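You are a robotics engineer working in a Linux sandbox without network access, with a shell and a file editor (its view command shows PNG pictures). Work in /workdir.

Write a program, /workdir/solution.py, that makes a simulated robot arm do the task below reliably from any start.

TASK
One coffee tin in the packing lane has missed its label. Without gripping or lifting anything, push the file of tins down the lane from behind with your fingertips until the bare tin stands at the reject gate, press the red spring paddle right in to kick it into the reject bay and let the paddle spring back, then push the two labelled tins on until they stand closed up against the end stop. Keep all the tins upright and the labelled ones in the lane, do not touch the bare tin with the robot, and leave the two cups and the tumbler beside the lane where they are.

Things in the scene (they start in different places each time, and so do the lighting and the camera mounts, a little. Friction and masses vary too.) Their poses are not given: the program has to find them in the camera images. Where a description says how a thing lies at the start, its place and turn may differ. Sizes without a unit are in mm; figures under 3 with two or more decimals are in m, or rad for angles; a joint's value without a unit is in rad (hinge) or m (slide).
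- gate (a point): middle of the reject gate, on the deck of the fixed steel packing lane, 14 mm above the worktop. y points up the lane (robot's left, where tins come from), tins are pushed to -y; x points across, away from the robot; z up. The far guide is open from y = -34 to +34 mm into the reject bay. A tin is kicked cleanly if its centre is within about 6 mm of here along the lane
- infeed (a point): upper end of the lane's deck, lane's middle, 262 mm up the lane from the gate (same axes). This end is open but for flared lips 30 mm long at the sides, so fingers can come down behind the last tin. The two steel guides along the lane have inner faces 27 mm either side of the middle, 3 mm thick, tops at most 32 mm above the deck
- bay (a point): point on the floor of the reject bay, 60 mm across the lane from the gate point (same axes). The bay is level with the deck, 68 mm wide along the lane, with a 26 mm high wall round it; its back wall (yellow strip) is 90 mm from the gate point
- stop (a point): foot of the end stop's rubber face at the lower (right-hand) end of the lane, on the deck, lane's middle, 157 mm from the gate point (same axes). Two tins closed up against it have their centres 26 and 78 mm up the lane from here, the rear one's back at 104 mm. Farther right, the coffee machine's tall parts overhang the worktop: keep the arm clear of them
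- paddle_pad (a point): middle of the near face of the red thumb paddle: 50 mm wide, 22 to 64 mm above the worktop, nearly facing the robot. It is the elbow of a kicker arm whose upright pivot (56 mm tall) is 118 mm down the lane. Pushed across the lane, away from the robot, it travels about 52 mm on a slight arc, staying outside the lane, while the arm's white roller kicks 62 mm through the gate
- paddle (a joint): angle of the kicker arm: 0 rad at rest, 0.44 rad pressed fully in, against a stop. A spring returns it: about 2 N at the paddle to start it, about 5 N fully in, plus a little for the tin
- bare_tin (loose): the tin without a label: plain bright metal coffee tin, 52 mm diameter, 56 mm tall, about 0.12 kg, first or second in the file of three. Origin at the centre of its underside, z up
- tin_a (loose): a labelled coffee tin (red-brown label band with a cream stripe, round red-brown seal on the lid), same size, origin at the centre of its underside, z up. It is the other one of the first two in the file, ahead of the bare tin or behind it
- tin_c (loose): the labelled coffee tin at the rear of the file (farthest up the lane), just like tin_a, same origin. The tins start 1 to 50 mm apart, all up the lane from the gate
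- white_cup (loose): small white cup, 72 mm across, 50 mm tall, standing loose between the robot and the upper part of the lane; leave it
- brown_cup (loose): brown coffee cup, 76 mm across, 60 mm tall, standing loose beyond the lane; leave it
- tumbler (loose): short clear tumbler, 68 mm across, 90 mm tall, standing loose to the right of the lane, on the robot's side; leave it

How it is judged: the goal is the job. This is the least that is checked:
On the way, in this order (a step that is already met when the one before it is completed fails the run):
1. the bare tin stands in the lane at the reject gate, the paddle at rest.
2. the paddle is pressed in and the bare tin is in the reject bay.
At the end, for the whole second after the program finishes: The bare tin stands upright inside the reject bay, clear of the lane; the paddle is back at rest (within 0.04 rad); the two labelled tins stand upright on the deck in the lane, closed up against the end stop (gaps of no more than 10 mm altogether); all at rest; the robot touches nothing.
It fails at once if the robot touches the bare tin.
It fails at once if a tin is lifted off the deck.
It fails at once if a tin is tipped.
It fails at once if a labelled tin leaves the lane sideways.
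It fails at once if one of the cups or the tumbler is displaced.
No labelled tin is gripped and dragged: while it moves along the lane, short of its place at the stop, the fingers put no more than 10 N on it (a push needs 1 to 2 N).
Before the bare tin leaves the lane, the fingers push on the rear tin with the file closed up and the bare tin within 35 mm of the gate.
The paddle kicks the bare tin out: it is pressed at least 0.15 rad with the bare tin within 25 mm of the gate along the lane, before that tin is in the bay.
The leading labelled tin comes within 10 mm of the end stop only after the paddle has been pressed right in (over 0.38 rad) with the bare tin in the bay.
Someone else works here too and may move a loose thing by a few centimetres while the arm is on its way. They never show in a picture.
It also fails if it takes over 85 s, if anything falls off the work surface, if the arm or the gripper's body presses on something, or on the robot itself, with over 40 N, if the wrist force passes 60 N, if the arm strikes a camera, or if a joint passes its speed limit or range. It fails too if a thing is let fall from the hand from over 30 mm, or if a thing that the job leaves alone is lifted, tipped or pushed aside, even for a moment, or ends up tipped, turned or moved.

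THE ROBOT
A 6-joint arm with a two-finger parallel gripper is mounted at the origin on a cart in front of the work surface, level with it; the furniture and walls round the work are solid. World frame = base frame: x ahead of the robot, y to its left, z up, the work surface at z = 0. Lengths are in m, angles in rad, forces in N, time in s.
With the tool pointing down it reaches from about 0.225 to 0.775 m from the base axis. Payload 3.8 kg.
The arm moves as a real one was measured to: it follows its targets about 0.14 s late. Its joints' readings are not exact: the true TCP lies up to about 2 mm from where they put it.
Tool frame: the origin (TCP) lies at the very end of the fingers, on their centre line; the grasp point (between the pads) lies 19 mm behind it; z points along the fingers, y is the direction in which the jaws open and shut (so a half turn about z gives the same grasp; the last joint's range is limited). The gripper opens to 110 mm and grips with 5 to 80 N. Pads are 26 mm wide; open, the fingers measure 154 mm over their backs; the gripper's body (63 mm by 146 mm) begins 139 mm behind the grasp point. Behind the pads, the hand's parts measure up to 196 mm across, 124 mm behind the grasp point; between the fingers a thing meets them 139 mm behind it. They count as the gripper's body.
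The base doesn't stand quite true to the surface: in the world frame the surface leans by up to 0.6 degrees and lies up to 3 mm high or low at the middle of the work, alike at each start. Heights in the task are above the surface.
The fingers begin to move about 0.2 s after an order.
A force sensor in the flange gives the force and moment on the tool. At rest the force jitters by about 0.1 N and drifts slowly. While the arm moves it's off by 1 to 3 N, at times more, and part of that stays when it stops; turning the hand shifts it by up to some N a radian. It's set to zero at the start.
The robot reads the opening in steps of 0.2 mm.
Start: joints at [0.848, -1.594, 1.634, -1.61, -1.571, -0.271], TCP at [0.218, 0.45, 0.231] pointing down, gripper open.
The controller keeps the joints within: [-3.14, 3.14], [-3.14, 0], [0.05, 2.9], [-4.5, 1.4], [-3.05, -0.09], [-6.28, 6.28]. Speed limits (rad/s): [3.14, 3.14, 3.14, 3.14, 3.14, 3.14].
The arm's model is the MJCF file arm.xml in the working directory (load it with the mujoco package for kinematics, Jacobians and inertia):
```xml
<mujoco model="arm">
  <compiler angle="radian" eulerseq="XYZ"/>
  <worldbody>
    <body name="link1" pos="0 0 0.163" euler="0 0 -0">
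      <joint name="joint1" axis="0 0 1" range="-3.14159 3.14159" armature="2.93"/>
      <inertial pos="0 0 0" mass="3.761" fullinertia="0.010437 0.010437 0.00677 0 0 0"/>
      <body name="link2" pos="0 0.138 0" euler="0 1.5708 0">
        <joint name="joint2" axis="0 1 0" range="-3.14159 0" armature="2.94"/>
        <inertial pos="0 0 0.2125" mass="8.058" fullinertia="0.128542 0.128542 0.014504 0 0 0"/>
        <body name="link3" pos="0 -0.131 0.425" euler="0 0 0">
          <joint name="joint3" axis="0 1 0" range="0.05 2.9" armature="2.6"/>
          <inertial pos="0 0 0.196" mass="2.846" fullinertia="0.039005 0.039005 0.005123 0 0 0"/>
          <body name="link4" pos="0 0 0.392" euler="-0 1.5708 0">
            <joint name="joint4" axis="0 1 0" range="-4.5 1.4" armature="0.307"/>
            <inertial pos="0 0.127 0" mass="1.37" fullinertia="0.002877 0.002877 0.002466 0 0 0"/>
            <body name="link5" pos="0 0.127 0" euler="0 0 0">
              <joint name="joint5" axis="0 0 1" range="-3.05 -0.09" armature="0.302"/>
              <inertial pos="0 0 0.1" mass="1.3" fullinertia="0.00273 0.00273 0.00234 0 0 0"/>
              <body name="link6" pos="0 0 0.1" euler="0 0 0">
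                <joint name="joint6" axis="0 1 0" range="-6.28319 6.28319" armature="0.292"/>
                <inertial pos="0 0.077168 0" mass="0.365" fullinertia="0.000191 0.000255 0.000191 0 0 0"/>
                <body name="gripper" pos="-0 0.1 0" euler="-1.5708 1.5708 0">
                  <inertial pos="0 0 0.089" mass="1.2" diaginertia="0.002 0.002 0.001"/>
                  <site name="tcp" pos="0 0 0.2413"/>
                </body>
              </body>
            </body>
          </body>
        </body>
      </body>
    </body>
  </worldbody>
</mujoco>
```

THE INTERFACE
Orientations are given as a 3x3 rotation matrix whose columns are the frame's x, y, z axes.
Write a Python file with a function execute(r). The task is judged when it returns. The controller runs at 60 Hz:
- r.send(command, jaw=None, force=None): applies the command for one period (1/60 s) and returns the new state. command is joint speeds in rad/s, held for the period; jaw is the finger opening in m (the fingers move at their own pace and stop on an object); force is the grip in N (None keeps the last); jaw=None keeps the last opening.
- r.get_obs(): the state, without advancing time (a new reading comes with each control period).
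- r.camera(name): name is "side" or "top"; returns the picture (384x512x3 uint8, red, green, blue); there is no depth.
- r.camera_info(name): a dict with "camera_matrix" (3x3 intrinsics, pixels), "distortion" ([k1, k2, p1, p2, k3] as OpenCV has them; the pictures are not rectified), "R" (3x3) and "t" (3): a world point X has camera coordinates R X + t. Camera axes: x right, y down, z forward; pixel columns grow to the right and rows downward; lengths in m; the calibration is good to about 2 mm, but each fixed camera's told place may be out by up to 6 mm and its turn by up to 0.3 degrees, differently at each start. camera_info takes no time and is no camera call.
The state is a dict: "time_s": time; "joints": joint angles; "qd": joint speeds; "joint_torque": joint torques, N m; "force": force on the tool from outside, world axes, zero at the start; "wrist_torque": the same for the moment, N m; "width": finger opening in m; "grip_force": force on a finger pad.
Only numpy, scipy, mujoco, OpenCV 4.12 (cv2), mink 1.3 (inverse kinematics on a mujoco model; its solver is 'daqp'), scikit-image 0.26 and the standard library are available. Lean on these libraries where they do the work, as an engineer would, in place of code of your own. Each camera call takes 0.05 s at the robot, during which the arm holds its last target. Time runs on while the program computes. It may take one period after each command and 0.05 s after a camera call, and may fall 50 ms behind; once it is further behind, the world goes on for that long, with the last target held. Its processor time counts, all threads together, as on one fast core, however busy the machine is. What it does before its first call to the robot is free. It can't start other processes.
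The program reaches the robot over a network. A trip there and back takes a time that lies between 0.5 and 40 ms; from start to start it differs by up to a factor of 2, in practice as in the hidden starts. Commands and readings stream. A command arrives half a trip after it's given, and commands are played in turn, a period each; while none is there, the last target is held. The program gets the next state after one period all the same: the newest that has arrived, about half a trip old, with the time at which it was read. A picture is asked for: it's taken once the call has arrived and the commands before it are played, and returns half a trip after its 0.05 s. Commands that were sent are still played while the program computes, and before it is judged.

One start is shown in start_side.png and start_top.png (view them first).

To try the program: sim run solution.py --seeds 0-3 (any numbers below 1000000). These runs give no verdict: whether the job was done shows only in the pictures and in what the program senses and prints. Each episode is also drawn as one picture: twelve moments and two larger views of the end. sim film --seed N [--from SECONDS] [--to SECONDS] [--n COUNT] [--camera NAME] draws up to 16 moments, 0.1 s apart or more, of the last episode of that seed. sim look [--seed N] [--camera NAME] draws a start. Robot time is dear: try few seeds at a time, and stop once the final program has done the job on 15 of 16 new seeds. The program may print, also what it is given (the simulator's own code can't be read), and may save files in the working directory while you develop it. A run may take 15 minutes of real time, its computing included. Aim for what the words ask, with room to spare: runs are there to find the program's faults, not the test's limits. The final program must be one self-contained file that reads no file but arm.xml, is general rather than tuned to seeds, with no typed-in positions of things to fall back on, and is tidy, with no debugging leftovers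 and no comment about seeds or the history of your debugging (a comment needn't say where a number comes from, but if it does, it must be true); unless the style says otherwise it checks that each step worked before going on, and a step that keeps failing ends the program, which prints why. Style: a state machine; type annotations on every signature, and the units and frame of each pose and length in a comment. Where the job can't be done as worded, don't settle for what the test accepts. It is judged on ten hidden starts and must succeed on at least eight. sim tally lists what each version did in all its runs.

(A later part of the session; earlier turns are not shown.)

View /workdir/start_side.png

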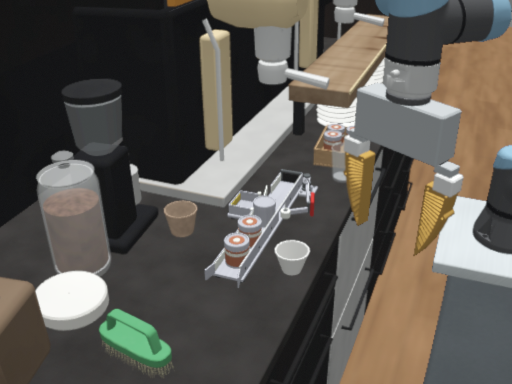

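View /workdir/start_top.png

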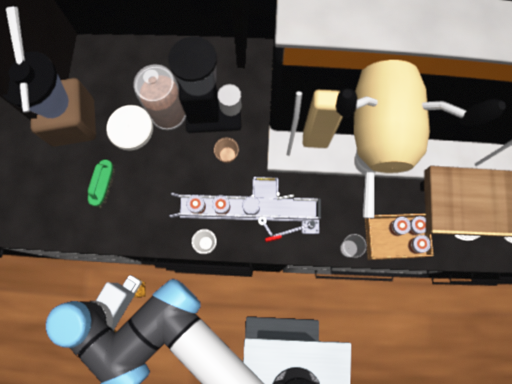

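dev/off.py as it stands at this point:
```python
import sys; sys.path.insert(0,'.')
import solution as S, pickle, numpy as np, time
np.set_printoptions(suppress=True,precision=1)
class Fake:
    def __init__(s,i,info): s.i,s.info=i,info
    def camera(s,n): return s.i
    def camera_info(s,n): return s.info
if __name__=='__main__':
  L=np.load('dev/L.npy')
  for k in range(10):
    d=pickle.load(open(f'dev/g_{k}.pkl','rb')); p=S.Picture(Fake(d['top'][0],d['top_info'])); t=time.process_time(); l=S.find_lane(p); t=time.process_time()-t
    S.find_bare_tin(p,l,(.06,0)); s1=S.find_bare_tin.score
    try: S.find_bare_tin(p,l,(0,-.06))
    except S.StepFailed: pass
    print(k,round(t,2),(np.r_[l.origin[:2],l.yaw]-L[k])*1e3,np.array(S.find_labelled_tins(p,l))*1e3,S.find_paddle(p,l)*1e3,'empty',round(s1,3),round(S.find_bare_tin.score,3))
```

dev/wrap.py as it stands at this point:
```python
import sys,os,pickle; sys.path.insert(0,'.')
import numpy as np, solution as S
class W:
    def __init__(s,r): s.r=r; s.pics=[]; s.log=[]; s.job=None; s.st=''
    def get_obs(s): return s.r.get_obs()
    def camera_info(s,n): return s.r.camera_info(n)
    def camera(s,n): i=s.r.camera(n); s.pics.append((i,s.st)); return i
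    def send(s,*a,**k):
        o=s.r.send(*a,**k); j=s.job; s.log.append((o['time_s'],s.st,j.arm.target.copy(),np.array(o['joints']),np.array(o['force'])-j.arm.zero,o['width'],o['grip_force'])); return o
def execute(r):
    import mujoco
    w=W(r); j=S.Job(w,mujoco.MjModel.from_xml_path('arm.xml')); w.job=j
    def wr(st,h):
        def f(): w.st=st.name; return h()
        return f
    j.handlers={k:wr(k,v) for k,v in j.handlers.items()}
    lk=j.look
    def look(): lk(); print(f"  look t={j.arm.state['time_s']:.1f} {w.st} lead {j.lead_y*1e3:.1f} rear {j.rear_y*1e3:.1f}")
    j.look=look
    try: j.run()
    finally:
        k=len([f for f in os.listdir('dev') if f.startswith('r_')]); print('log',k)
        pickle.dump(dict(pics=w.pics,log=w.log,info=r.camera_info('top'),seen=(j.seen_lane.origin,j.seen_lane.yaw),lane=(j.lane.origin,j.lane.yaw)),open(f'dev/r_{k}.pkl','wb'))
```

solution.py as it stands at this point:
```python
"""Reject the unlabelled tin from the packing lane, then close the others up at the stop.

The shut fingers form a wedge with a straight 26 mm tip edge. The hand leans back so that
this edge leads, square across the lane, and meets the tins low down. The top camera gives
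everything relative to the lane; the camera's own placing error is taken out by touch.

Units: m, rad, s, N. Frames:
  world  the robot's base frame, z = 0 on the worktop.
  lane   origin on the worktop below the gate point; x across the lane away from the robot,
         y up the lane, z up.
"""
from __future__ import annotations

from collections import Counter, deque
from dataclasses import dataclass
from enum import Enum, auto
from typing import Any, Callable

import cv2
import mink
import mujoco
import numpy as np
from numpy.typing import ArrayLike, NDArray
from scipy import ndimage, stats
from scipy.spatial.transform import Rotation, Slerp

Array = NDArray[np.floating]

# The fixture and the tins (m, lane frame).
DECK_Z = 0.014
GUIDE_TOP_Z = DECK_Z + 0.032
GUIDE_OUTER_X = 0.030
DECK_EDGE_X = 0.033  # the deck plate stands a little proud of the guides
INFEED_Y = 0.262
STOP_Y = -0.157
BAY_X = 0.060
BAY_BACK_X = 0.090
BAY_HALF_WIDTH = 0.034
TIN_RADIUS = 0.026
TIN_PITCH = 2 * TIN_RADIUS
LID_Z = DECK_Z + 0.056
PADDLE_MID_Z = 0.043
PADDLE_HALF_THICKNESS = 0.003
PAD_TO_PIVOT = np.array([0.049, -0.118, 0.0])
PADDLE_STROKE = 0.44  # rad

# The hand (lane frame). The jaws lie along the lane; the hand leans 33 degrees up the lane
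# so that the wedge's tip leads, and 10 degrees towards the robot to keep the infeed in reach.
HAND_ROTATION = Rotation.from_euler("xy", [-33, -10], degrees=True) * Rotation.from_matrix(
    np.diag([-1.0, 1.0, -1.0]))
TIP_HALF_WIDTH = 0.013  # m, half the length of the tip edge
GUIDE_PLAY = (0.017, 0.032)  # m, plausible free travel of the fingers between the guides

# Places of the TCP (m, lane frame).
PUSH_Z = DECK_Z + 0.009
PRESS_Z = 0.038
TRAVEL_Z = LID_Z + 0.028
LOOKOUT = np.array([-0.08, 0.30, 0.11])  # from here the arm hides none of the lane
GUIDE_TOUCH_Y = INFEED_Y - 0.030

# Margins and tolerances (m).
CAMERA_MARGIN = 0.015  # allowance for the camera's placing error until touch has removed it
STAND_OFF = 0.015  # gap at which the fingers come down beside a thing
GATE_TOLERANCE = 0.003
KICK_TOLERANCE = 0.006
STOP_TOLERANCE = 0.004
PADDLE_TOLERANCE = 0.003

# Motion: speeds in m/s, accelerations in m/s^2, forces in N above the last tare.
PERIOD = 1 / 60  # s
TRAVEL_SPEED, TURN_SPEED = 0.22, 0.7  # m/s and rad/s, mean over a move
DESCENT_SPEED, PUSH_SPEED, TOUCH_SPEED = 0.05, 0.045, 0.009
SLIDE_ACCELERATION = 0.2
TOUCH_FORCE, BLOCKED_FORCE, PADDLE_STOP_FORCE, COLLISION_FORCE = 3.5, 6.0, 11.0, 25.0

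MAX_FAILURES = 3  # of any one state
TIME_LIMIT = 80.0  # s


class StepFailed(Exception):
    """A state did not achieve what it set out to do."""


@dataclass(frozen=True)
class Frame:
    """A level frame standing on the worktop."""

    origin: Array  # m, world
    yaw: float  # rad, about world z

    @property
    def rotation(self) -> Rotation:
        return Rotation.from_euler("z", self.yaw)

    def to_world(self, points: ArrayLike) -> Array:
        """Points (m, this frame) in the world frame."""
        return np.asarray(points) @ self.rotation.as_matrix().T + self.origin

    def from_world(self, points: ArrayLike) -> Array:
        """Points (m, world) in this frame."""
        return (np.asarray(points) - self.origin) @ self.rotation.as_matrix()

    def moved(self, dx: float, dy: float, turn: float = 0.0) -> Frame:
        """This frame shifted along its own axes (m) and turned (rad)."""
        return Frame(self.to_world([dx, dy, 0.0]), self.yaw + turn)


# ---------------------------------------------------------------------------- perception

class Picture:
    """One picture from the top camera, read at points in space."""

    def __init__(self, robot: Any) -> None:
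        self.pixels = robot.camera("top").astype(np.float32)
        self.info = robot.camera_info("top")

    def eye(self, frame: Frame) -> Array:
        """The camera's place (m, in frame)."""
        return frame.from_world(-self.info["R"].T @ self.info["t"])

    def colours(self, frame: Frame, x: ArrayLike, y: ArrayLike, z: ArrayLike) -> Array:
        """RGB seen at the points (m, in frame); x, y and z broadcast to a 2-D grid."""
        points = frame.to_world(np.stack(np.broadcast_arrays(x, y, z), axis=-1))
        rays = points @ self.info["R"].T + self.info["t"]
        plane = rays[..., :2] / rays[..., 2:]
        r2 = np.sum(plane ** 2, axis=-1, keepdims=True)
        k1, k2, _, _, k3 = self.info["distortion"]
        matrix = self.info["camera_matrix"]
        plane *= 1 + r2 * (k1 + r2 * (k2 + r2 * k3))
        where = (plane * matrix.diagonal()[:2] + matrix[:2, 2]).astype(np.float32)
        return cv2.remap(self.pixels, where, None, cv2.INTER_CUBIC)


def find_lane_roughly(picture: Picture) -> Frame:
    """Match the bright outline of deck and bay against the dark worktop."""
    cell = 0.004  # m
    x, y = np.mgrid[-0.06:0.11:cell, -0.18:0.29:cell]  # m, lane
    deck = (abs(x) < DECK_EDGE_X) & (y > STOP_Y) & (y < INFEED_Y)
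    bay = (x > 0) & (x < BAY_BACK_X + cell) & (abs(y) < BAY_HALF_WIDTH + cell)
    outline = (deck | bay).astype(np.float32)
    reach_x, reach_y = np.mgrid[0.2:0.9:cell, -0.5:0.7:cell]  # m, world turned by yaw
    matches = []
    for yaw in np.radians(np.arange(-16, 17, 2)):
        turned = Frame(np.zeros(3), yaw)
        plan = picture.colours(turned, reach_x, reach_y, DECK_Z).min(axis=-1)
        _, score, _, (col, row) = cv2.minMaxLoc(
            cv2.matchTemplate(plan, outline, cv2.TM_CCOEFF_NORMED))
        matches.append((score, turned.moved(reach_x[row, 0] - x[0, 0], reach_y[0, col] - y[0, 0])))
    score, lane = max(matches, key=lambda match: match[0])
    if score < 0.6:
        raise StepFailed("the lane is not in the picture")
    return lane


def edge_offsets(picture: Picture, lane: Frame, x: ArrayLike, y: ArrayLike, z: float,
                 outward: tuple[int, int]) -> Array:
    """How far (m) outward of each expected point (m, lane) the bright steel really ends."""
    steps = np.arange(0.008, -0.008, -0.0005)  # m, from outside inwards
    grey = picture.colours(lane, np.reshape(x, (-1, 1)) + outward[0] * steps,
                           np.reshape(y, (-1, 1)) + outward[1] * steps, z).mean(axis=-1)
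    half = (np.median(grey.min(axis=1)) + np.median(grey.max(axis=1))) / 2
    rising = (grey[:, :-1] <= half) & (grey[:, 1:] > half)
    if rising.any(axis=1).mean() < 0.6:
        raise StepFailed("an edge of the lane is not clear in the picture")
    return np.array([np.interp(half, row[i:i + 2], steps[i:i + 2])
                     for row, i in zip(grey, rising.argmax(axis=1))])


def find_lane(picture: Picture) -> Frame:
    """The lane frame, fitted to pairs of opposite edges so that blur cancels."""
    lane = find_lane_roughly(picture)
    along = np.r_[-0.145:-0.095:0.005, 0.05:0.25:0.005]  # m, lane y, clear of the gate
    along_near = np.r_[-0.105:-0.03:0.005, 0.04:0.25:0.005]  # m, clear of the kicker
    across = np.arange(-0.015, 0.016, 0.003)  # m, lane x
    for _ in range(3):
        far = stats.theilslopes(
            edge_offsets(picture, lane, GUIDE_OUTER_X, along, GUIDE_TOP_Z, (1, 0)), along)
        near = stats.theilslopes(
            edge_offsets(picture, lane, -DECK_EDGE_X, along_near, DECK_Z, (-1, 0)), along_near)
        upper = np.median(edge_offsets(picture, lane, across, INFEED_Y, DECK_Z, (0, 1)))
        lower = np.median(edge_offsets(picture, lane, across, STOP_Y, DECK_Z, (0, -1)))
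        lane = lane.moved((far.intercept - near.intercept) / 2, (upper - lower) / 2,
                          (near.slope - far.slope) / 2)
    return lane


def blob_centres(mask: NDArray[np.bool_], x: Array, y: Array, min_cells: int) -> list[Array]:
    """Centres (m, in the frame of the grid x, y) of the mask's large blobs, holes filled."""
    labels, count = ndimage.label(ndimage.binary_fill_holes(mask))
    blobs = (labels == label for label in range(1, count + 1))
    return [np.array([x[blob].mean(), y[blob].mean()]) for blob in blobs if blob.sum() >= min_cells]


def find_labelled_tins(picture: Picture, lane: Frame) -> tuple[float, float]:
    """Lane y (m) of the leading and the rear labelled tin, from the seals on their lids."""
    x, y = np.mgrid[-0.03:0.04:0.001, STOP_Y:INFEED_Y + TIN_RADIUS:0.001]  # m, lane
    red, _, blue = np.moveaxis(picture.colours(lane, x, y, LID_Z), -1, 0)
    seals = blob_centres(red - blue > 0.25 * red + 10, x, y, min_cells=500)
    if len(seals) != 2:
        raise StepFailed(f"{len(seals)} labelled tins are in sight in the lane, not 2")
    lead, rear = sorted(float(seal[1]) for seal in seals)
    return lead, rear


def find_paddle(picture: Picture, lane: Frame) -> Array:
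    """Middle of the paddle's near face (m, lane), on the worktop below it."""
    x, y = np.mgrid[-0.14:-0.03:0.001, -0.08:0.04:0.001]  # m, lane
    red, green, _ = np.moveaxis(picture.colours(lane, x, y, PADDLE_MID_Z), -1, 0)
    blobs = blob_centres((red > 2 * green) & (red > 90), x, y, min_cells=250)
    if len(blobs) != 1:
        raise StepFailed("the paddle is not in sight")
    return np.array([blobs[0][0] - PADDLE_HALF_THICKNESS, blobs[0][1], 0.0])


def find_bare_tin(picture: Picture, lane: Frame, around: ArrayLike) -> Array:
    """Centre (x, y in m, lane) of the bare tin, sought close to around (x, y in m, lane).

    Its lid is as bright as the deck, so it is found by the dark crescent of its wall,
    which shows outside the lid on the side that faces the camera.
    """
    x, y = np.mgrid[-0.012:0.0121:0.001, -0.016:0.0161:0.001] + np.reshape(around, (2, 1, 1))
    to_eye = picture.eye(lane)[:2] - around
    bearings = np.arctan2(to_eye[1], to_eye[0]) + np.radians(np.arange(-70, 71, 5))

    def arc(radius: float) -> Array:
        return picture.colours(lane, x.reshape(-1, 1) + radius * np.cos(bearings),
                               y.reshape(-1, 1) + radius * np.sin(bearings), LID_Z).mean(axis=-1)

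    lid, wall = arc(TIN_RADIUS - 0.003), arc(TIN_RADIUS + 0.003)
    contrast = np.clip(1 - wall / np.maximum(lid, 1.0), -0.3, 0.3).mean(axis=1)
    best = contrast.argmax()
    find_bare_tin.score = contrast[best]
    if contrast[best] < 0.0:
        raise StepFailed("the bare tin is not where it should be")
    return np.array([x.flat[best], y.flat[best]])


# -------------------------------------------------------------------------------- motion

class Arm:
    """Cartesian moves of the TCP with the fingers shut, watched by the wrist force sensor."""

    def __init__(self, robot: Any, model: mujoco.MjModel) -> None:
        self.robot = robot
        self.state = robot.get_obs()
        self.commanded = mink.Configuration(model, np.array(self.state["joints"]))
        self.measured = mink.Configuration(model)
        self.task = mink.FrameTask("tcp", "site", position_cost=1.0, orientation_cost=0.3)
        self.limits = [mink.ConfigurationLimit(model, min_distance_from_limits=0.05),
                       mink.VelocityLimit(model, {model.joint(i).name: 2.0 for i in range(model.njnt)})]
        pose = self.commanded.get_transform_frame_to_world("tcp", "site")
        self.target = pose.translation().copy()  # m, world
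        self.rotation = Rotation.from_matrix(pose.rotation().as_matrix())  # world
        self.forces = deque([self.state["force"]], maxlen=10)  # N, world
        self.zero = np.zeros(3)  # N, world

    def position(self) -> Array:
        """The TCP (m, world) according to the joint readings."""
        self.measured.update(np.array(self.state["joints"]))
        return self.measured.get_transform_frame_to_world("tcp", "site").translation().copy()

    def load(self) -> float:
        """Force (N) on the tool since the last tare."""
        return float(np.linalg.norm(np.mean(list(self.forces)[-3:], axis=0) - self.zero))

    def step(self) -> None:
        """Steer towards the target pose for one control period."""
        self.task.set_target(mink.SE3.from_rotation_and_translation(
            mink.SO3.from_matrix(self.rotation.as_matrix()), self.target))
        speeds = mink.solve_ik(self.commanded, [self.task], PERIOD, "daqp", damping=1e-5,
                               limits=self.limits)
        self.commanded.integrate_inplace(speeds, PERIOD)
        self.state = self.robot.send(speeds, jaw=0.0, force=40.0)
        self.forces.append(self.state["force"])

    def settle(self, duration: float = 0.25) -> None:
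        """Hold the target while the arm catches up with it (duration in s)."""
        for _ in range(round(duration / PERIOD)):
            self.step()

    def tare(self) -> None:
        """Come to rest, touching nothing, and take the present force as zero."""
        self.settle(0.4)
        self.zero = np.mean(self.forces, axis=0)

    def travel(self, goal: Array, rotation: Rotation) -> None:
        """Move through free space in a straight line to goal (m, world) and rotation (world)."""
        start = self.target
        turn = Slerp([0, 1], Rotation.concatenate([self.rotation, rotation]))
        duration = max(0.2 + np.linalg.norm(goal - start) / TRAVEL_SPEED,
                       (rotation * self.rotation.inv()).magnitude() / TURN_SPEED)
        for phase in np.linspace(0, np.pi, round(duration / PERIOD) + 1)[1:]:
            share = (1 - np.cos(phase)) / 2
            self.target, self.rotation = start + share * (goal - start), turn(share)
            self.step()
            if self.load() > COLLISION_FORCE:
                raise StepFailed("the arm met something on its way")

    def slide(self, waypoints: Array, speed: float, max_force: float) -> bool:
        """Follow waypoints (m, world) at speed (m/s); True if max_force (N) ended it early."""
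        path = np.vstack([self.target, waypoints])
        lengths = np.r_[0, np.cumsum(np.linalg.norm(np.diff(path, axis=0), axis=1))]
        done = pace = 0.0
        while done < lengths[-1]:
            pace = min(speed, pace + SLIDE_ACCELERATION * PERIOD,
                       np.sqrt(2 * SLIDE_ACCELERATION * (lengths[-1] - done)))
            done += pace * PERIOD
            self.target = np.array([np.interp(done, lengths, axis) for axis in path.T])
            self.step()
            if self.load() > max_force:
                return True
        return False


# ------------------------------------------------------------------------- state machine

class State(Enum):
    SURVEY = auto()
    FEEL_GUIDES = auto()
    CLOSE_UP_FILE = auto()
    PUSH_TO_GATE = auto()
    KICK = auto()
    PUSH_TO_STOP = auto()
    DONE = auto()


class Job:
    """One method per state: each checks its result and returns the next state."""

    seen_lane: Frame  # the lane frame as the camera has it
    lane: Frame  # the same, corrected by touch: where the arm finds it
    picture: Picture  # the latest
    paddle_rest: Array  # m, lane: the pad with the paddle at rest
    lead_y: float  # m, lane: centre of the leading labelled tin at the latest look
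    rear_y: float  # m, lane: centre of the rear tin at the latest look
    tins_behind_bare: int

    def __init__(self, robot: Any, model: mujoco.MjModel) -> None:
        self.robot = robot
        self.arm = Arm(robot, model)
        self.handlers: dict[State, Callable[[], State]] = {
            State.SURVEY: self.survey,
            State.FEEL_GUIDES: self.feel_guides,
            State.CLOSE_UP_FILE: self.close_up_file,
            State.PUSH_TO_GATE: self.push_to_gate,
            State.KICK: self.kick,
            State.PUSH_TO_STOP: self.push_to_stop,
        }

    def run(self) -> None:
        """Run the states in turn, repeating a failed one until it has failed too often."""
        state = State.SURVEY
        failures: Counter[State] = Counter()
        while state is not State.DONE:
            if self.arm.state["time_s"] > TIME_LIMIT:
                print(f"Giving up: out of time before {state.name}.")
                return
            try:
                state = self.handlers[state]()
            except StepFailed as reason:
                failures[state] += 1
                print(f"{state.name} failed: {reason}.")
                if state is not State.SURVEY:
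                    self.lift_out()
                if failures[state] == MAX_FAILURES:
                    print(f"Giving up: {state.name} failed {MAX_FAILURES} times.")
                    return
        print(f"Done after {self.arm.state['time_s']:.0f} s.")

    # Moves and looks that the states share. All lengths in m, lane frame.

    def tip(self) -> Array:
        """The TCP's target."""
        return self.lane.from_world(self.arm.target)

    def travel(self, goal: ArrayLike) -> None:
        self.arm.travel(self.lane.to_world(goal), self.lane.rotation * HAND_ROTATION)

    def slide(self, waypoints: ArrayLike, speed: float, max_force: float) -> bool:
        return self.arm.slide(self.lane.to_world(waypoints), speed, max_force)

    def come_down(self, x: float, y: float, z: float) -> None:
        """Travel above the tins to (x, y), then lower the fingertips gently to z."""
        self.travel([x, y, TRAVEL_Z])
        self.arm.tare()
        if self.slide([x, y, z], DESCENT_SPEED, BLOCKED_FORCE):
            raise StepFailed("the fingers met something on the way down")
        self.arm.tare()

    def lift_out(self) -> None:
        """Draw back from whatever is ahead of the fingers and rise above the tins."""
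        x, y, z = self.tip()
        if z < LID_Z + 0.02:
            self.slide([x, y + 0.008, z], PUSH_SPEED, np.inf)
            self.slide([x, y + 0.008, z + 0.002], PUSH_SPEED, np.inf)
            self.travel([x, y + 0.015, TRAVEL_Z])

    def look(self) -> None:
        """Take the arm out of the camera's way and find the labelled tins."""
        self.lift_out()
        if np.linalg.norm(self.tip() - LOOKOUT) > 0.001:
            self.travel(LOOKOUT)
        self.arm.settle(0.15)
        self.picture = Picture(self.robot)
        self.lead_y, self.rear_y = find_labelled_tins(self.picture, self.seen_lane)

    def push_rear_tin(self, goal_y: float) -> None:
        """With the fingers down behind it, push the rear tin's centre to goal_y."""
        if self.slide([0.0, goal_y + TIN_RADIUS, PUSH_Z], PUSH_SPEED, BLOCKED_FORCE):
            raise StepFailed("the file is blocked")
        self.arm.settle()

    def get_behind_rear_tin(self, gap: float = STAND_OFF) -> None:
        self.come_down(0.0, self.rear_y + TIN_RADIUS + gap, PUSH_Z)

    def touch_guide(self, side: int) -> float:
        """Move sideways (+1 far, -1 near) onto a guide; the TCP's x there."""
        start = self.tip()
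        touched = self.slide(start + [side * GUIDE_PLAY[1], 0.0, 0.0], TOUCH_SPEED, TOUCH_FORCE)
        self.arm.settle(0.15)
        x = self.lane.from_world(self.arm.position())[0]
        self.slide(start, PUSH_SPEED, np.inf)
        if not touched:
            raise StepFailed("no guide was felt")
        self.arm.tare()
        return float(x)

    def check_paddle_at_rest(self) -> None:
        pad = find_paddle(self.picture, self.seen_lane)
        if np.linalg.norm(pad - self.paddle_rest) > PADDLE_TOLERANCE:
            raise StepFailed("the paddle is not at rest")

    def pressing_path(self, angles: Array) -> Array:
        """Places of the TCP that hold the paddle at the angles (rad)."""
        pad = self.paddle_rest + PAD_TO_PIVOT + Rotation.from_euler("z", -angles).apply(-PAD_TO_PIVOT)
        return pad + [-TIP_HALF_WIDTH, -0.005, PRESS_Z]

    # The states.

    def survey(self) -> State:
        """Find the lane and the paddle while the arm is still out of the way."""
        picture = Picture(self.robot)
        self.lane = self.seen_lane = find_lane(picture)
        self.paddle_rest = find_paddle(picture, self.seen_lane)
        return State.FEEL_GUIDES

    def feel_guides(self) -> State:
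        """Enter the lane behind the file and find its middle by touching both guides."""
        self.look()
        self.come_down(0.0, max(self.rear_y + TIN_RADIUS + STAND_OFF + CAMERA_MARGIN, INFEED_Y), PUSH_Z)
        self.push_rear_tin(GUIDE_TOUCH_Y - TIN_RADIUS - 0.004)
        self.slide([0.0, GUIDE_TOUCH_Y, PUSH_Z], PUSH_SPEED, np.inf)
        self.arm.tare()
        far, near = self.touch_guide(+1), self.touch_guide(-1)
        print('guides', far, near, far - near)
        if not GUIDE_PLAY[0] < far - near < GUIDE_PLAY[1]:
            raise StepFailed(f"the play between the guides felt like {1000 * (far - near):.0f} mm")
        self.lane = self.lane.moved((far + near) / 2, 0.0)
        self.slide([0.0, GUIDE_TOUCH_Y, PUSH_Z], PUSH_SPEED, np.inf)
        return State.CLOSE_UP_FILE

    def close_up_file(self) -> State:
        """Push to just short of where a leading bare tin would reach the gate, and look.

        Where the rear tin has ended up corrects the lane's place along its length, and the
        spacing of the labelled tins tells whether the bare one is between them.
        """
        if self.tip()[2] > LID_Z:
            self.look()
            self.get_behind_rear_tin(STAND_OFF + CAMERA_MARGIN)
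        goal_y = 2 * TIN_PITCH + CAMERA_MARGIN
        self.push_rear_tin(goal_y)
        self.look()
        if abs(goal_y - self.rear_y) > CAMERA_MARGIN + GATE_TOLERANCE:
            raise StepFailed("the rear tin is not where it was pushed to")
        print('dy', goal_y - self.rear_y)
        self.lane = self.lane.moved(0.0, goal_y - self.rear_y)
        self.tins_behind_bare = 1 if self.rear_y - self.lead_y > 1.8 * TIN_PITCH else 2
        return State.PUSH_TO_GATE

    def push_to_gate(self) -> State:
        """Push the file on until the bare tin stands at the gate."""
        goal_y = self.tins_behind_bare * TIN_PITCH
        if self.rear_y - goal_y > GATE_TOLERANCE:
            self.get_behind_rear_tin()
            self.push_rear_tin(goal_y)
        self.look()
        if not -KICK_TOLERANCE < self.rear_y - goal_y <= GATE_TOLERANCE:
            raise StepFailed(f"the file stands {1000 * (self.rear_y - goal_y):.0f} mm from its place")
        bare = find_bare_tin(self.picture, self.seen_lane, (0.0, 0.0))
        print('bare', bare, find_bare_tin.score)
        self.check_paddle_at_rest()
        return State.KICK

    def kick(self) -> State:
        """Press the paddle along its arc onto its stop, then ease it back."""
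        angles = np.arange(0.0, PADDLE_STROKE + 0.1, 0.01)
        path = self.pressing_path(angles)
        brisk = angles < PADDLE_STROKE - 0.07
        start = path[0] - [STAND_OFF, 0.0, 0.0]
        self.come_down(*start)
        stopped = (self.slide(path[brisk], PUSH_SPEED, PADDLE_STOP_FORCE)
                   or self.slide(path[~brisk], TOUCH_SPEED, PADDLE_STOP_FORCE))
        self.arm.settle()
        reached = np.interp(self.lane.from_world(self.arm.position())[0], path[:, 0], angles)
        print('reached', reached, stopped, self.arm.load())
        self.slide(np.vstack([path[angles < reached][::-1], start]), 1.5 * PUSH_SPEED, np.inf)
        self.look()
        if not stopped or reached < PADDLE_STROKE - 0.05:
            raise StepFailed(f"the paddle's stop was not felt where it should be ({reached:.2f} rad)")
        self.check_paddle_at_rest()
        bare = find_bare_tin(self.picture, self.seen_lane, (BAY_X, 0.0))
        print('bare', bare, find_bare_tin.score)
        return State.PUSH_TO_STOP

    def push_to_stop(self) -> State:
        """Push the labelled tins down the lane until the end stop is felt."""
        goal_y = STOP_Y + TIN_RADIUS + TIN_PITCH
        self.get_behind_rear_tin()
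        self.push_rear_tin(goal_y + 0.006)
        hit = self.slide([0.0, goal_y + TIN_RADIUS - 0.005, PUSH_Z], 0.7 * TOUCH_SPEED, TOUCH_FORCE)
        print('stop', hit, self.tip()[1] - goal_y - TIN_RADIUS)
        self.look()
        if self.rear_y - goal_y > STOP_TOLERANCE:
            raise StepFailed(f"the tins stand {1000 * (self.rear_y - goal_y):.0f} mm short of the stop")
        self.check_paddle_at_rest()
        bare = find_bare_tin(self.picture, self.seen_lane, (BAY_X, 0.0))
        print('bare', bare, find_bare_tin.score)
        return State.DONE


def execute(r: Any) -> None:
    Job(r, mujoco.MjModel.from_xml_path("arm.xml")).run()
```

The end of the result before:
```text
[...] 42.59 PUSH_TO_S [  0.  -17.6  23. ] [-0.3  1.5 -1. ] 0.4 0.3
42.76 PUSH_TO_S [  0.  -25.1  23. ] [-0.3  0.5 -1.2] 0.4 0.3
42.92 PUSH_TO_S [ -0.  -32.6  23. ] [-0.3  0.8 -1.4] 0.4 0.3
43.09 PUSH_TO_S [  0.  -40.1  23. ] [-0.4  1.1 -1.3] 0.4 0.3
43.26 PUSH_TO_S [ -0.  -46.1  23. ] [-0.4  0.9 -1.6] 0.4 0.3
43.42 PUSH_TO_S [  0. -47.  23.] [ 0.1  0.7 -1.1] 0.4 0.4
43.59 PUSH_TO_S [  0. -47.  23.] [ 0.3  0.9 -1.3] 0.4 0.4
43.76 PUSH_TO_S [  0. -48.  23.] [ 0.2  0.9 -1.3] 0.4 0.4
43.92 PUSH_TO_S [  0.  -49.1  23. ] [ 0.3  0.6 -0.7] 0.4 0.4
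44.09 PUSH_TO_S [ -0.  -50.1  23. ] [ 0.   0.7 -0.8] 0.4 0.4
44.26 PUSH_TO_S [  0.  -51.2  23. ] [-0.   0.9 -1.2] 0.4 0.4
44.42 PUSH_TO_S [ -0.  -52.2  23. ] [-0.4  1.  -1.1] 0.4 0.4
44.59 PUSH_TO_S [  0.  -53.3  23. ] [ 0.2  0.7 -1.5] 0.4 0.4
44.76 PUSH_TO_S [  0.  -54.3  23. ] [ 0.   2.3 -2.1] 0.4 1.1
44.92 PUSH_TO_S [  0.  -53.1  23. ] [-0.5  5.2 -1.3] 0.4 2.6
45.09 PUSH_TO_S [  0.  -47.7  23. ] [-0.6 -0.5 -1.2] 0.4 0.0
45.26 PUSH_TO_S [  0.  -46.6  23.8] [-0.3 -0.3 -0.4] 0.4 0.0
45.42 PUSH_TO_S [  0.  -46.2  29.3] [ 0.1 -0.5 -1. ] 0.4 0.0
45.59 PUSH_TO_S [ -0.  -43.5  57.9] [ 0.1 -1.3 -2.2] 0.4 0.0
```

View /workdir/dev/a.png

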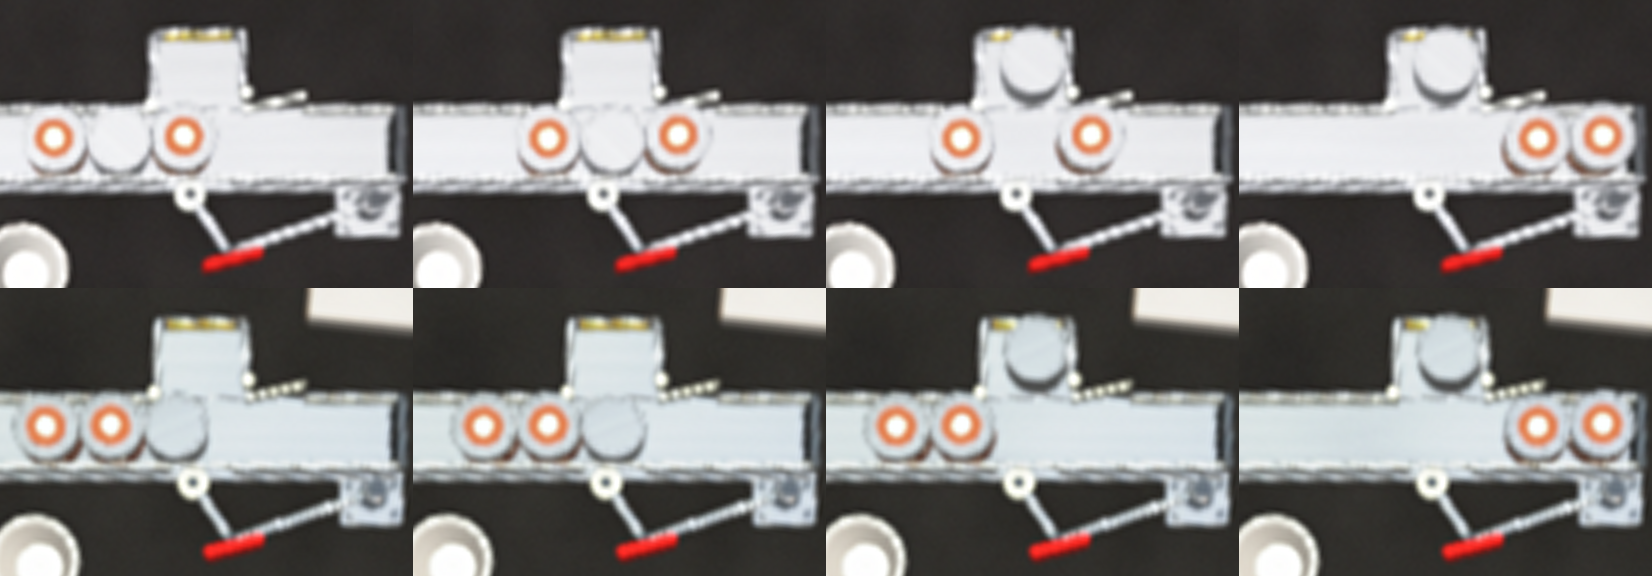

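```bash
cd /workdir; cat > dev/bare.py <<'E'
import sys,glob; sys.path[:0]=['.','dev']
import solution as S, pickle, numpy as np
from off import Fake
np.set_printoptions(suppress=True,precision=2,linewidth=170)
def sc(picture,lane,around):
    x, y = np.mgrid[-0.012:0.0121:0.001, -0.016:0.0161:0.001] + np.reshape(around, (2, 1, 1))
    to_eye = picture.eye(lane)[:2] - around
    b = np.arctan2(to_eye[1], to_eye[0]) + np.radians(np.arange(-70, 71, 5))
    arc=lambda r: picture.colours(lane, x.reshape(-1, 1) + r * np.cos(b), y.reshape(-1, 1) + r * np.sin(b), S.LID_Z).mean(axis=-1)
    C=np.clip(1-arc(.028)/np.maximum(arc(.023),1),-.3,.3); i=C.mean(1).argmax()
    return np.array([x.flat[i]*1e3,y.flat[i]*1e3,C[i].mean(),np.median(C[i]),np.quantile(C[i],.25)])
for k in range(10):
    d=pickle.load(open(f'dev/g_{k}.pkl','rb')); p=S.Picture(Fake(d['top'][0],d['top_info'])); l=S.find_lane(p)
    print('empty',sc(p,l,(.06,0)),sc(p,l,(0,-.06)),sc(p,l,(0,-.01)))
for f in sorted(glob.glob('dev/r_*')):
    d=pickle.load(open(f,'rb')); l=S.Frame(*d['seen']); P=d['pics']; i=max(i for i,p in enumerate(P) if p[1]=='PUSH_TO_GATE')
    g,b=[S.Picture(Fake(P[j][0],d['info'])) for j in (i,-1)]; k=S.Picture(Fake([p for p in P if p[1]=='KICK'][-1][0],d['info']))
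    print(f,sc(g,l,(0,0)),sc(b,l,(.06,0)),'gate emptied',sc(k,l,(0,0))[2:])
E
python dev/bare.py
```

```text
empty [66.   16.    0.07  0.   -0.  ] [-10.   -44.     0.13   0.14   0.  ] [ -8.   -26.     0.06   0.01  -0.  ]
empty [ 65.   -16.     0.07   0.    -0.01] [-10.   -58.     0.15   0.12   0.01] [ -9.   -26.     0.05   0.01  -0.  ]
empty [ 50.   -16.     0.09   0.08   0.01] [-11.   -61.     0.15   0.16  -0.01] [ -9.   -26.     0.07   0.03   0.  ]
empty [52.   15.    0.1   0.09  0.01] [-12.   -53.     0.16   0.23  -0.  ] [ -8.   -26.     0.08   0.    -0.  ]
empty [ 49.   -16.     0.08   0.07   0.01] [-11.   -50.     0.14   0.23   0.  ] [ -9.   -26.     0.08   0.01  -0.01]
empty [ 49.   -16.     0.07   0.07   0.  ] [-11.   -60.     0.13   0.17   0.  ] [-10.   -26.     0.08   0.01  -0.02]
empty [52.   15.    0.08  0.05 -0.  ] [-12.   -54.     0.15   0.21   0.  ] [ -9.   -26.     0.08   0.01  -0.02]
empty [50.   14.    0.08  0.07  0.  ] [-11.   -44.     0.14   0.19   0.  ] [-12.   -23.     0.07   0.07   0.  ]
empty [50.   16.    0.06  0.03 -0.  ] [-10.   -73.     0.14   0.08   0.  ] [-10.   -26.     0.07   0.01   0.  ]
empty [66.   16.    0.07  0.01  0.01] [-11.   -53.     0.14   0.15  -0.  ] [-12.   -23.     0.09   0.05  -0.  ]
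dev/r_0.pkl [0.   0.   0.27 0.3  0.28] [63.   -6.    0.26  0.3   0.26] gate emptied [ 0.06 -0.   -0.  ]
dev/r_1.pkl [2.   1.   0.28 0.3  0.3 ] [62.   -8.    0.24  0.3   0.3 ] gate emptied [0.04 0.01 0.  ]
```

```bash
cd /workdir; cat > dev/ed.py <<'E'
s=open('solution.py').read()
def R(a,b):
    global s
    assert s.count(a)==1,a
    s=s.replace(a,b)
R("""    lid, wall = arc(TIN_RADIUS - 0.003), arc(TIN_RADIUS + 0.003)
    contrast = np.clip(1 - wall / np.maximum(lid, 1.0), -0.3, 0.3).mean(axis=1)
    best = contrast.argmax()
    find_bare_tin.score = contrast[best]
    if contrast[best] < 0.0:
""","""    lid, wall = arc(TIN_RADIUS - 0.003), arc(TIN_RADIUS + 0.002)
    contrast = np.clip(1 - wall / np.maximum(lid, 1.0), -0.3, 0.3)
    best = contrast.mean(axis=1).argmax()
    if np.quantile(contrast[best], 0.25) < 0.07:  # a guide's edge darkens only part of the arc
""")
R("""PUSH_Z = DECK_Z + 0.009
""","""PUSH_Z = DECK_Z + 0.008  # at the gate
PUSH_SLOPE = 0.011  # pushes run downhill by more than the worktop leans, so never rub a tin upwards
""")
R("""GUIDE_TOUCH_Y = INFEED_Y - 0.030
""","""ENTRY_Y = INFEED_Y + 0.018  # between the flared lips
GUIDE_TOUCH_Y = INFEED_Y - 0.030
""")
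R("""STAND_OFF = 0.015  # gap at which the fingers come down beside a thing
""","""STAND_OFF = 0.015  # gap at which the fingers come down beside a thing
MEDDLING_MARGIN = 0.040  # how far someone may have moved a tin since the latest look
""")
R("""DESCENT_SPEED, PUSH_SPEED, TOUCH_SPEED = 0.05, 0.045, 0.009
SLIDE_ACCELERATION = 0.2
TOUCH_FORCE, BLOCKED_FORCE, PADDLE_STOP_FORCE, COLLISION_FORCE = 3.5, 6.0, 11.0, 25.0
""","""RETREAT_SPEED, DESCENT_SPEED, PUSH_SPEED, TOUCH_SPEED = 0.1, 0.05, 0.045, 0.008
SLIDE_ACCELERATION = 0.25
TOUCH_FORCE, BLOCKED_FORCE, PADDLE_STOP_FORCE, COLLISION_FORCE = 3.5, 7.0, 11.0, 25.0
""")
R("""MAX_FAILURES = 3  # of any one state
TIME_LIMIT = 80.0  # s
""","""MAX_FAILURES = 3  # of any one state
LAST_START = 75.0  # s, after which no further state is begun
""")
a=s.index("    def run(self)"); b=s.index("def execute(")
s=s[:a]+'''    def run(self) -> None:
        """Run the states in turn, repeating a failed one until it has failed too often."""
        state = State.SURVEY
        failures: Counter[State] = Counter()
        while state is not State.DONE:
            if failures[state] == MAX_FAILURES or self.arm.state["time_s"] > LAST_START:
                why = "it keeps failing" if failures[state] == MAX_FAILURES else "time is up"
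                print(f"Giving up at {state.name}: {why}.")
                return
            try:
                state = self.handlers[state]()
            except StepFailed as reason:
                failures[state] += 1
                print(f"{state.name} failed: {reason}.")
                if state is not State.SURVEY:
                    self.lift_out()
        print(f"Done after {self.arm.state['time_s']:.0f} s.")

    # Moves and looks that the states share. All points and lengths in m, lane frame.

    def tip(self) -> Array:
        """The TCP's target."""
        return self.lane.from_world(self.arm.target)

    def fingers_are_down(self) -> bool:
        return bool(self.tip()[2] < LID_Z + STAND_OFF)

    def travel(self, goal: ArrayLike) -> None:
        """Arm.travel in the lane frame, with the hand in its working attitude."""
        self.arm.travel(self.lane.to_world(goal), self.lane.rotation * HAND_ROTATION)

    def slide(self, waypoints: ArrayLike, speed: float, max_force: float = np.inf) -> bool:
        """Arm.slide in the lane frame."""
        return self.arm.slide(self.lane.to_world(waypoints), speed, max_force)

    def come_down(self, goal: Array) -> None:
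        """Travel above the tins to over goal, then lower the fingertips gently to it."""
        above = [goal[0], goal[1], TRAVEL_Z]
        self.travel(above)
        self.arm.tare()
        if self.slide(goal, DESCENT_SPEED, BLOCKED_FORCE):
            self.travel(above)
            raise StepFailed("the fingers met something on the way down")
        self.arm.tare()

    def lift_out(self) -> None:
        """Draw back from whatever is ahead of the fingers and rise above the tins."""
        if self.fingers_are_down():
            x, y, z = self.tip()
            self.slide([x, y + 0.008, z], RETREAT_SPEED)
            self.slide([x, y + STAND_OFF, TRAVEL_Z], RETREAT_SPEED)

    def look(self) -> None:
        """Take the arm out of the camera's way and find the labelled tins."""
        self.lift_out()
        if np.linalg.norm(self.tip() - LOOKOUT) > CAMERA_MARGIN:
            self.travel(LOOKOUT)
            self.arm.settle(0.15)
        self.picture = Picture(self.robot)
        self.lead_y, self.rear_y = find_labelled_tins(self.picture, self.seen_lane)

    def get_behind_rear_tin(self) -> None:
        """Come down into the lane well behind where the rear tin was last seen."""
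        clear_y = self.rear_y + TIN_RADIUS + STAND_OFF
        self.come_down(in_lane(max(clear_y, min(clear_y + MEDDLING_MARGIN, ENTRY_Y))))

    def push_rear_tin(self, goal_y: float) -> None:
        """With the fingers down behind it, push the rear tin's centre to goal_y."""
        if self.slide(in_lane(goal_y + TIN_RADIUS), PUSH_SPEED, BLOCKED_FORCE):
            raise StepFailed("the file is blocked")
        self.arm.settle()

    def touch_guide(self, side: int) -> float:
        """Move sideways (+1 far, -1 near) onto a guide and back; the TCP's x at the guide."""
        start = self.tip()
        self.arm.tare()
        touched = self.slide(start + [side * GUIDE_PLAY[1], 0.0, 0.0], TOUCH_SPEED, TOUCH_FORCE)
        self.arm.settle(0.15)
        x = self.lane.from_world(self.arm.position())[0]
        self.slide(start, PUSH_SPEED)
        if not touched:
            raise StepFailed("no guide was felt")
        return float(x)

    def pressing_path(self, angles: Array) -> Array:
        """Places of the TCP that hold the paddle at the angles (rad)."""
        pivot = self.paddle_rest + PAD_TO_PIVOT
        pad = pivot + Rotation.from_euler("z", -angles).apply(-PAD_TO_PIVOT)
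        return pad + [-TIP_HALF_WIDTH, -0.005, PRESS_Z]  # the fingers trail up the lane

    def check_paddle_at_rest(self) -> None:
        pad = find_paddle(self.picture, self.seen_lane)
        if np.linalg.norm(pad - self.paddle_rest) > PADDLE_TOLERANCE:
            raise StepFailed("the paddle is not at rest")

    def check_bare_tin_in_bay(self) -> None:
        x, _ = find_bare_tin(self.picture, self.seen_lane, (BAY_X, 0.0))
        if x - TIN_RADIUS < GUIDE_OUTER_X:
            raise StepFailed("the bare tin is not clear of the lane")

    # The states.

    def survey(self) -> State:
        """Find the lane and the paddle while the arm is still out of the way."""
        picture = Picture(self.robot)
        self.lane = self.seen_lane = find_lane(picture)
        self.paddle_rest = find_paddle(picture, self.seen_lane)
        return State.FEEL_GUIDES

    def feel_guides(self) -> State:
        """Enter the lane behind the file and find its middle by touching both guides."""
        self.look()
        self.come_down(in_lane(max(self.rear_y + TIN_RADIUS + STAND_OFF, ENTRY_Y)))
        self.push_rear_tin(GUIDE_TOUCH_Y - TIN_RADIUS - 0.004)
        self.slide(in_lane(GUIDE_TOUCH_Y), PUSH_SPEED)
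        far, near = self.touch_guide(+1), self.touch_guide(-1)
        if not GUIDE_PLAY[0] < far - near < GUIDE_PLAY[1]:
            raise StepFailed(f"the play between the guides felt like {1000 * (far - near):.0f} mm")
        self.lane = self.lane.moved((far + near) / 2, 0.0)
        self.slide(in_lane(GUIDE_TOUCH_Y), PUSH_SPEED)
        return State.CLOSE_UP_FILE

    def close_up_file(self) -> State:
        """Push to just short of where a leading bare tin would reach the gate, and look.

        Where the rear tin has ended up corrects the lane's place along its length, and the
        spacing of the labelled tins tells whether the bare one is between them.
        """
        if not self.fingers_are_down():
            self.look()
            self.get_behind_rear_tin()
        goal_y = 2 * TIN_PITCH + CAMERA_MARGIN
        self.push_rear_tin(goal_y)
        self.look()
        if abs(goal_y - self.rear_y) > CAMERA_MARGIN + GATE_TOLERANCE:
            raise StepFailed("the rear tin is not where it was pushed to")
        self.lane = self.lane.moved(0.0, goal_y - self.rear_y)
        self.tins_behind_bare = 1 if self.rear_y - self.lead_y > 1.9 * TIN_PITCH else 2
        return State.PUSH_TO_GATE

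    def push_to_gate(self) -> State:
        """Push the file on until the bare tin stands at the gate."""
        goal_y = self.tins_behind_bare * TIN_PITCH
        self.look()
        if self.rear_y - goal_y > GATE_TOLERANCE:
            self.get_behind_rear_tin()
            self.push_rear_tin(goal_y)
            self.look()
        if self.rear_y - goal_y > GATE_TOLERANCE:
            raise StepFailed(f"the file stands {1000 * (self.rear_y - goal_y):.0f} mm short")
        _, bare_y = find_bare_tin(self.picture, self.seen_lane, (0.0, 0.0))
        if abs(bare_y) > KICK_TOLERANCE:
            raise StepFailed(f"the bare tin stands {1000 * bare_y:+.0f} mm from the gate")
        self.check_paddle_at_rest()
        return State.KICK

    def kick(self) -> State:
        """Press the paddle along its arc onto its stop, then ease it back."""
        angles = np.arange(0.0, PADDLE_STROKE + 0.1, 0.01)  # rad
        path = self.pressing_path(angles)
        brisk = angles < PADDLE_STROKE - 0.07
        start = path[0] - [STAND_OFF, 0.0, 0.0]
        self.come_down(start)
        stopped = (self.slide(path[brisk], PUSH_SPEED, PADDLE_STOP_FORCE)
                   or self.slide(path[~brisk], TOUCH_SPEED, PADDLE_STOP_FORCE))
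        self.arm.settle()
        reached = np.interp(self.lane.from_world(self.arm.position())[0], path[:, 0], angles)
        self.slide(np.vstack([path[angles < reached][::-1], start]), PUSH_SPEED)
        self.look()
        if not stopped or reached < PADDLE_STROKE - 0.05:
            raise StepFailed(f"the press ended at {reached:.2f} rad, not on the paddle's stop")
        self.check_paddle_at_rest()
        self.check_bare_tin_in_bay()
        return State.PUSH_TO_STOP

    def push_to_stop(self) -> State:
        """Push the labelled tins down the lane until the end stop is felt."""
        goal_y = STOP_Y + TIN_RADIUS + TIN_PITCH
        self.look()
        self.get_behind_rear_tin()
        self.push_rear_tin(goal_y + 0.005)
        self.slide(in_lane(goal_y + TIN_RADIUS - 0.005), 0.7 * TOUCH_SPEED, TOUCH_FORCE)
        self.look()
        if self.rear_y - goal_y > STOP_TOLERANCE:
            raise StepFailed(f"the tins stand {1000 * (self.rear_y - goal_y):.0f} mm short of the stop")
        self.check_paddle_at_rest()
        self.check_bare_tin_in_bay()
        return State.DONE


'''+s[b:]
R('''class Arm:
''','''def in_lane(y: float) -> Array:
    """Place of the TCP (m, lane) when pushing at y (m, lane)."""
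    return np.array([0.0, y, PUSH_Z + PUSH_SLOPE * y])


class Arm:
''')
R("    tins_behind_bare: int\n","    tins_behind_bare: int  # 1 or 2\n")
open('solution.py','w').write(s)
w=open('dev/wrap.py').read()
w=w.replace("    try: j.run()","""    fb=S.find_bare_tin
    def f2(*a): b=fb(*a); print('  bare',(b*1e3).round()); return b
    S.find_bare_tin=f2
    tg=j.touch_guide
    def t2(s): x=tg(s); print(f'  guide {x*1e3:.1f}'); return x
    j.touch_guide=t2
    try: j.run()""").replace("print('log',k)","print('log',k); S.find_bare_tin=fb")
open('dev/wrap.py','w').write(w)
E
python dev/ed.py; sim run dev/wrap.py --seeds 2-5
```

```text
seed 2: ran (52.93 s, 0.2 s of it while the program computed)
  peaks (forces smoothed over 0.04 s; joint_speed as a share of its limit): {'wrist_N': 15.57, 'joint_speed': 0.32}
  printed:
      look t=2.3 FEEL_GUIDES lead 52.6 rear 206.0
      guide 10.0
      guide -16.6
      look t=17.9 CLOSE_UP_FILE lead 14.6 rear 118.7
      look t=17.9 PUSH_TO_GATE lead 14.6 rear 118.7
      look t=27.1 PUSH_TO_GATE lead -52.3 rear 52.0
      bare [1. 1.]
      look t=38.9 KICK lead -52.2 rear 52.0
      bare [63. -5.]
      look t=38.9 PUSH_TO_STOP lead -52.3 rear 52.0
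      look t=51.5 PUSH_TO_STOP lead -131.5 rear -79.6
      bare [63. -5.]
    Done after 52 s.
    log 5
seed 3: ran (52.52 s, 0.2 s of it while the program computed)
  peaks (forces smoothed over 0.04 s; joint_speed as a share of its limit): {'wrist_N': 17.25, 'joint_speed': 0.32}
  printed:
      look t=2.2 FEEL_GUIDES lead 45.3 rear 203.8
      guide 14.8
      guide -11.8
      look t=17.6 CLOSE_UP_FILE lead 8.4 rear 112.3
      look t=17.6 PUSH_TO_GATE lead 8.4 rear 112.3
      look t=26.8 PUSH_TO_GATE lead -52.0 rear 51.9
      bare [ 3. -1.]
      look t=38.6 KICK lead -52.0 rear 51.9
      bare [63. -8.]
      look t=38.6 PUSH_TO_STOP lead -52.0 rear 51.9
      look t=51.1 PUSH_TO_STOP lead -130.8 rear -79.0
      bare [63. -8.]
    Done after 51 s.
    log 4
seed 4: ran (52.54 s, 0.23 s of it while the program computed)
  peaks (forces smoothed over 0.04 s; joint_speed as a share of its limit): {'wrist_N': 16.89, 'joint_speed': 0.3}
  printed:
      look t=2.3 FEEL_GUIDES lead 124.6 rear 208.3
      guide 20.2
      guide -6.3
      look t=18.0 CLOSE_UP_FILE lead 67.9 rear 119.6
      look t=18.0 PUSH_TO_GATE lead 67.9 rear 119.6
      look t=25.9 PUSH_TO_GATE lead 52.4 rear 103.9
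      bare [2. 1.]
      look t=37.6 KICK lead 52.3 rear 103.9
      bare [62. -7.]
      look t=37.6 PUSH_TO_STOP lead 52.3 rear 103.9
      look t=51.1 PUSH_TO_STOP lead -129.8 rear -78.2
      bare [62. -7.]
    Done after 51 s.
    log 3
seed 5: ran (52.8 s, 0.25 s of it while the program computed)
  peaks (forces smoothed over 0.04 s; joint_speed as a share of its limit): {'wrist_N': 17.59, 'joint_speed': 0.31}
  printed:
      look t=2.3 FEEL_GUIDES lead 44.0 rear 213.8
      guide 14.7
      guide -11.9
      look t=17.8 CLOSE_UP_FILE lead 13.0 rear 116.4
      look t=17.8 PUSH_TO_GATE lead 13.0 rear 116.4
      look t=27.0 PUSH_TO_GATE lead -51.4 rear 52.3
      bare [0. 0.]
      look t=38.8 KICK lead -51.4 rear 52.3
      bare [63. -7.]
      look t=38.8 PUSH_TO_STOP lead -51.4 rear 52.3
      look t=51.4 PUSH_TO_STOP lead -130.1 rear -78.5
      bare [63. -7.]
    Done after 51 s.
    log 2
seed 2 drawn, picture: /workdir/pics/film_17_2.png
seed 3 drawn, picture: /workdir/pics/film_17_3.png
seed 4 drawn, picture: /workdir/pics/film_17_4.png
seed 5 drawn, picture: /workdir/pics/film_17_5.png
4 run
```

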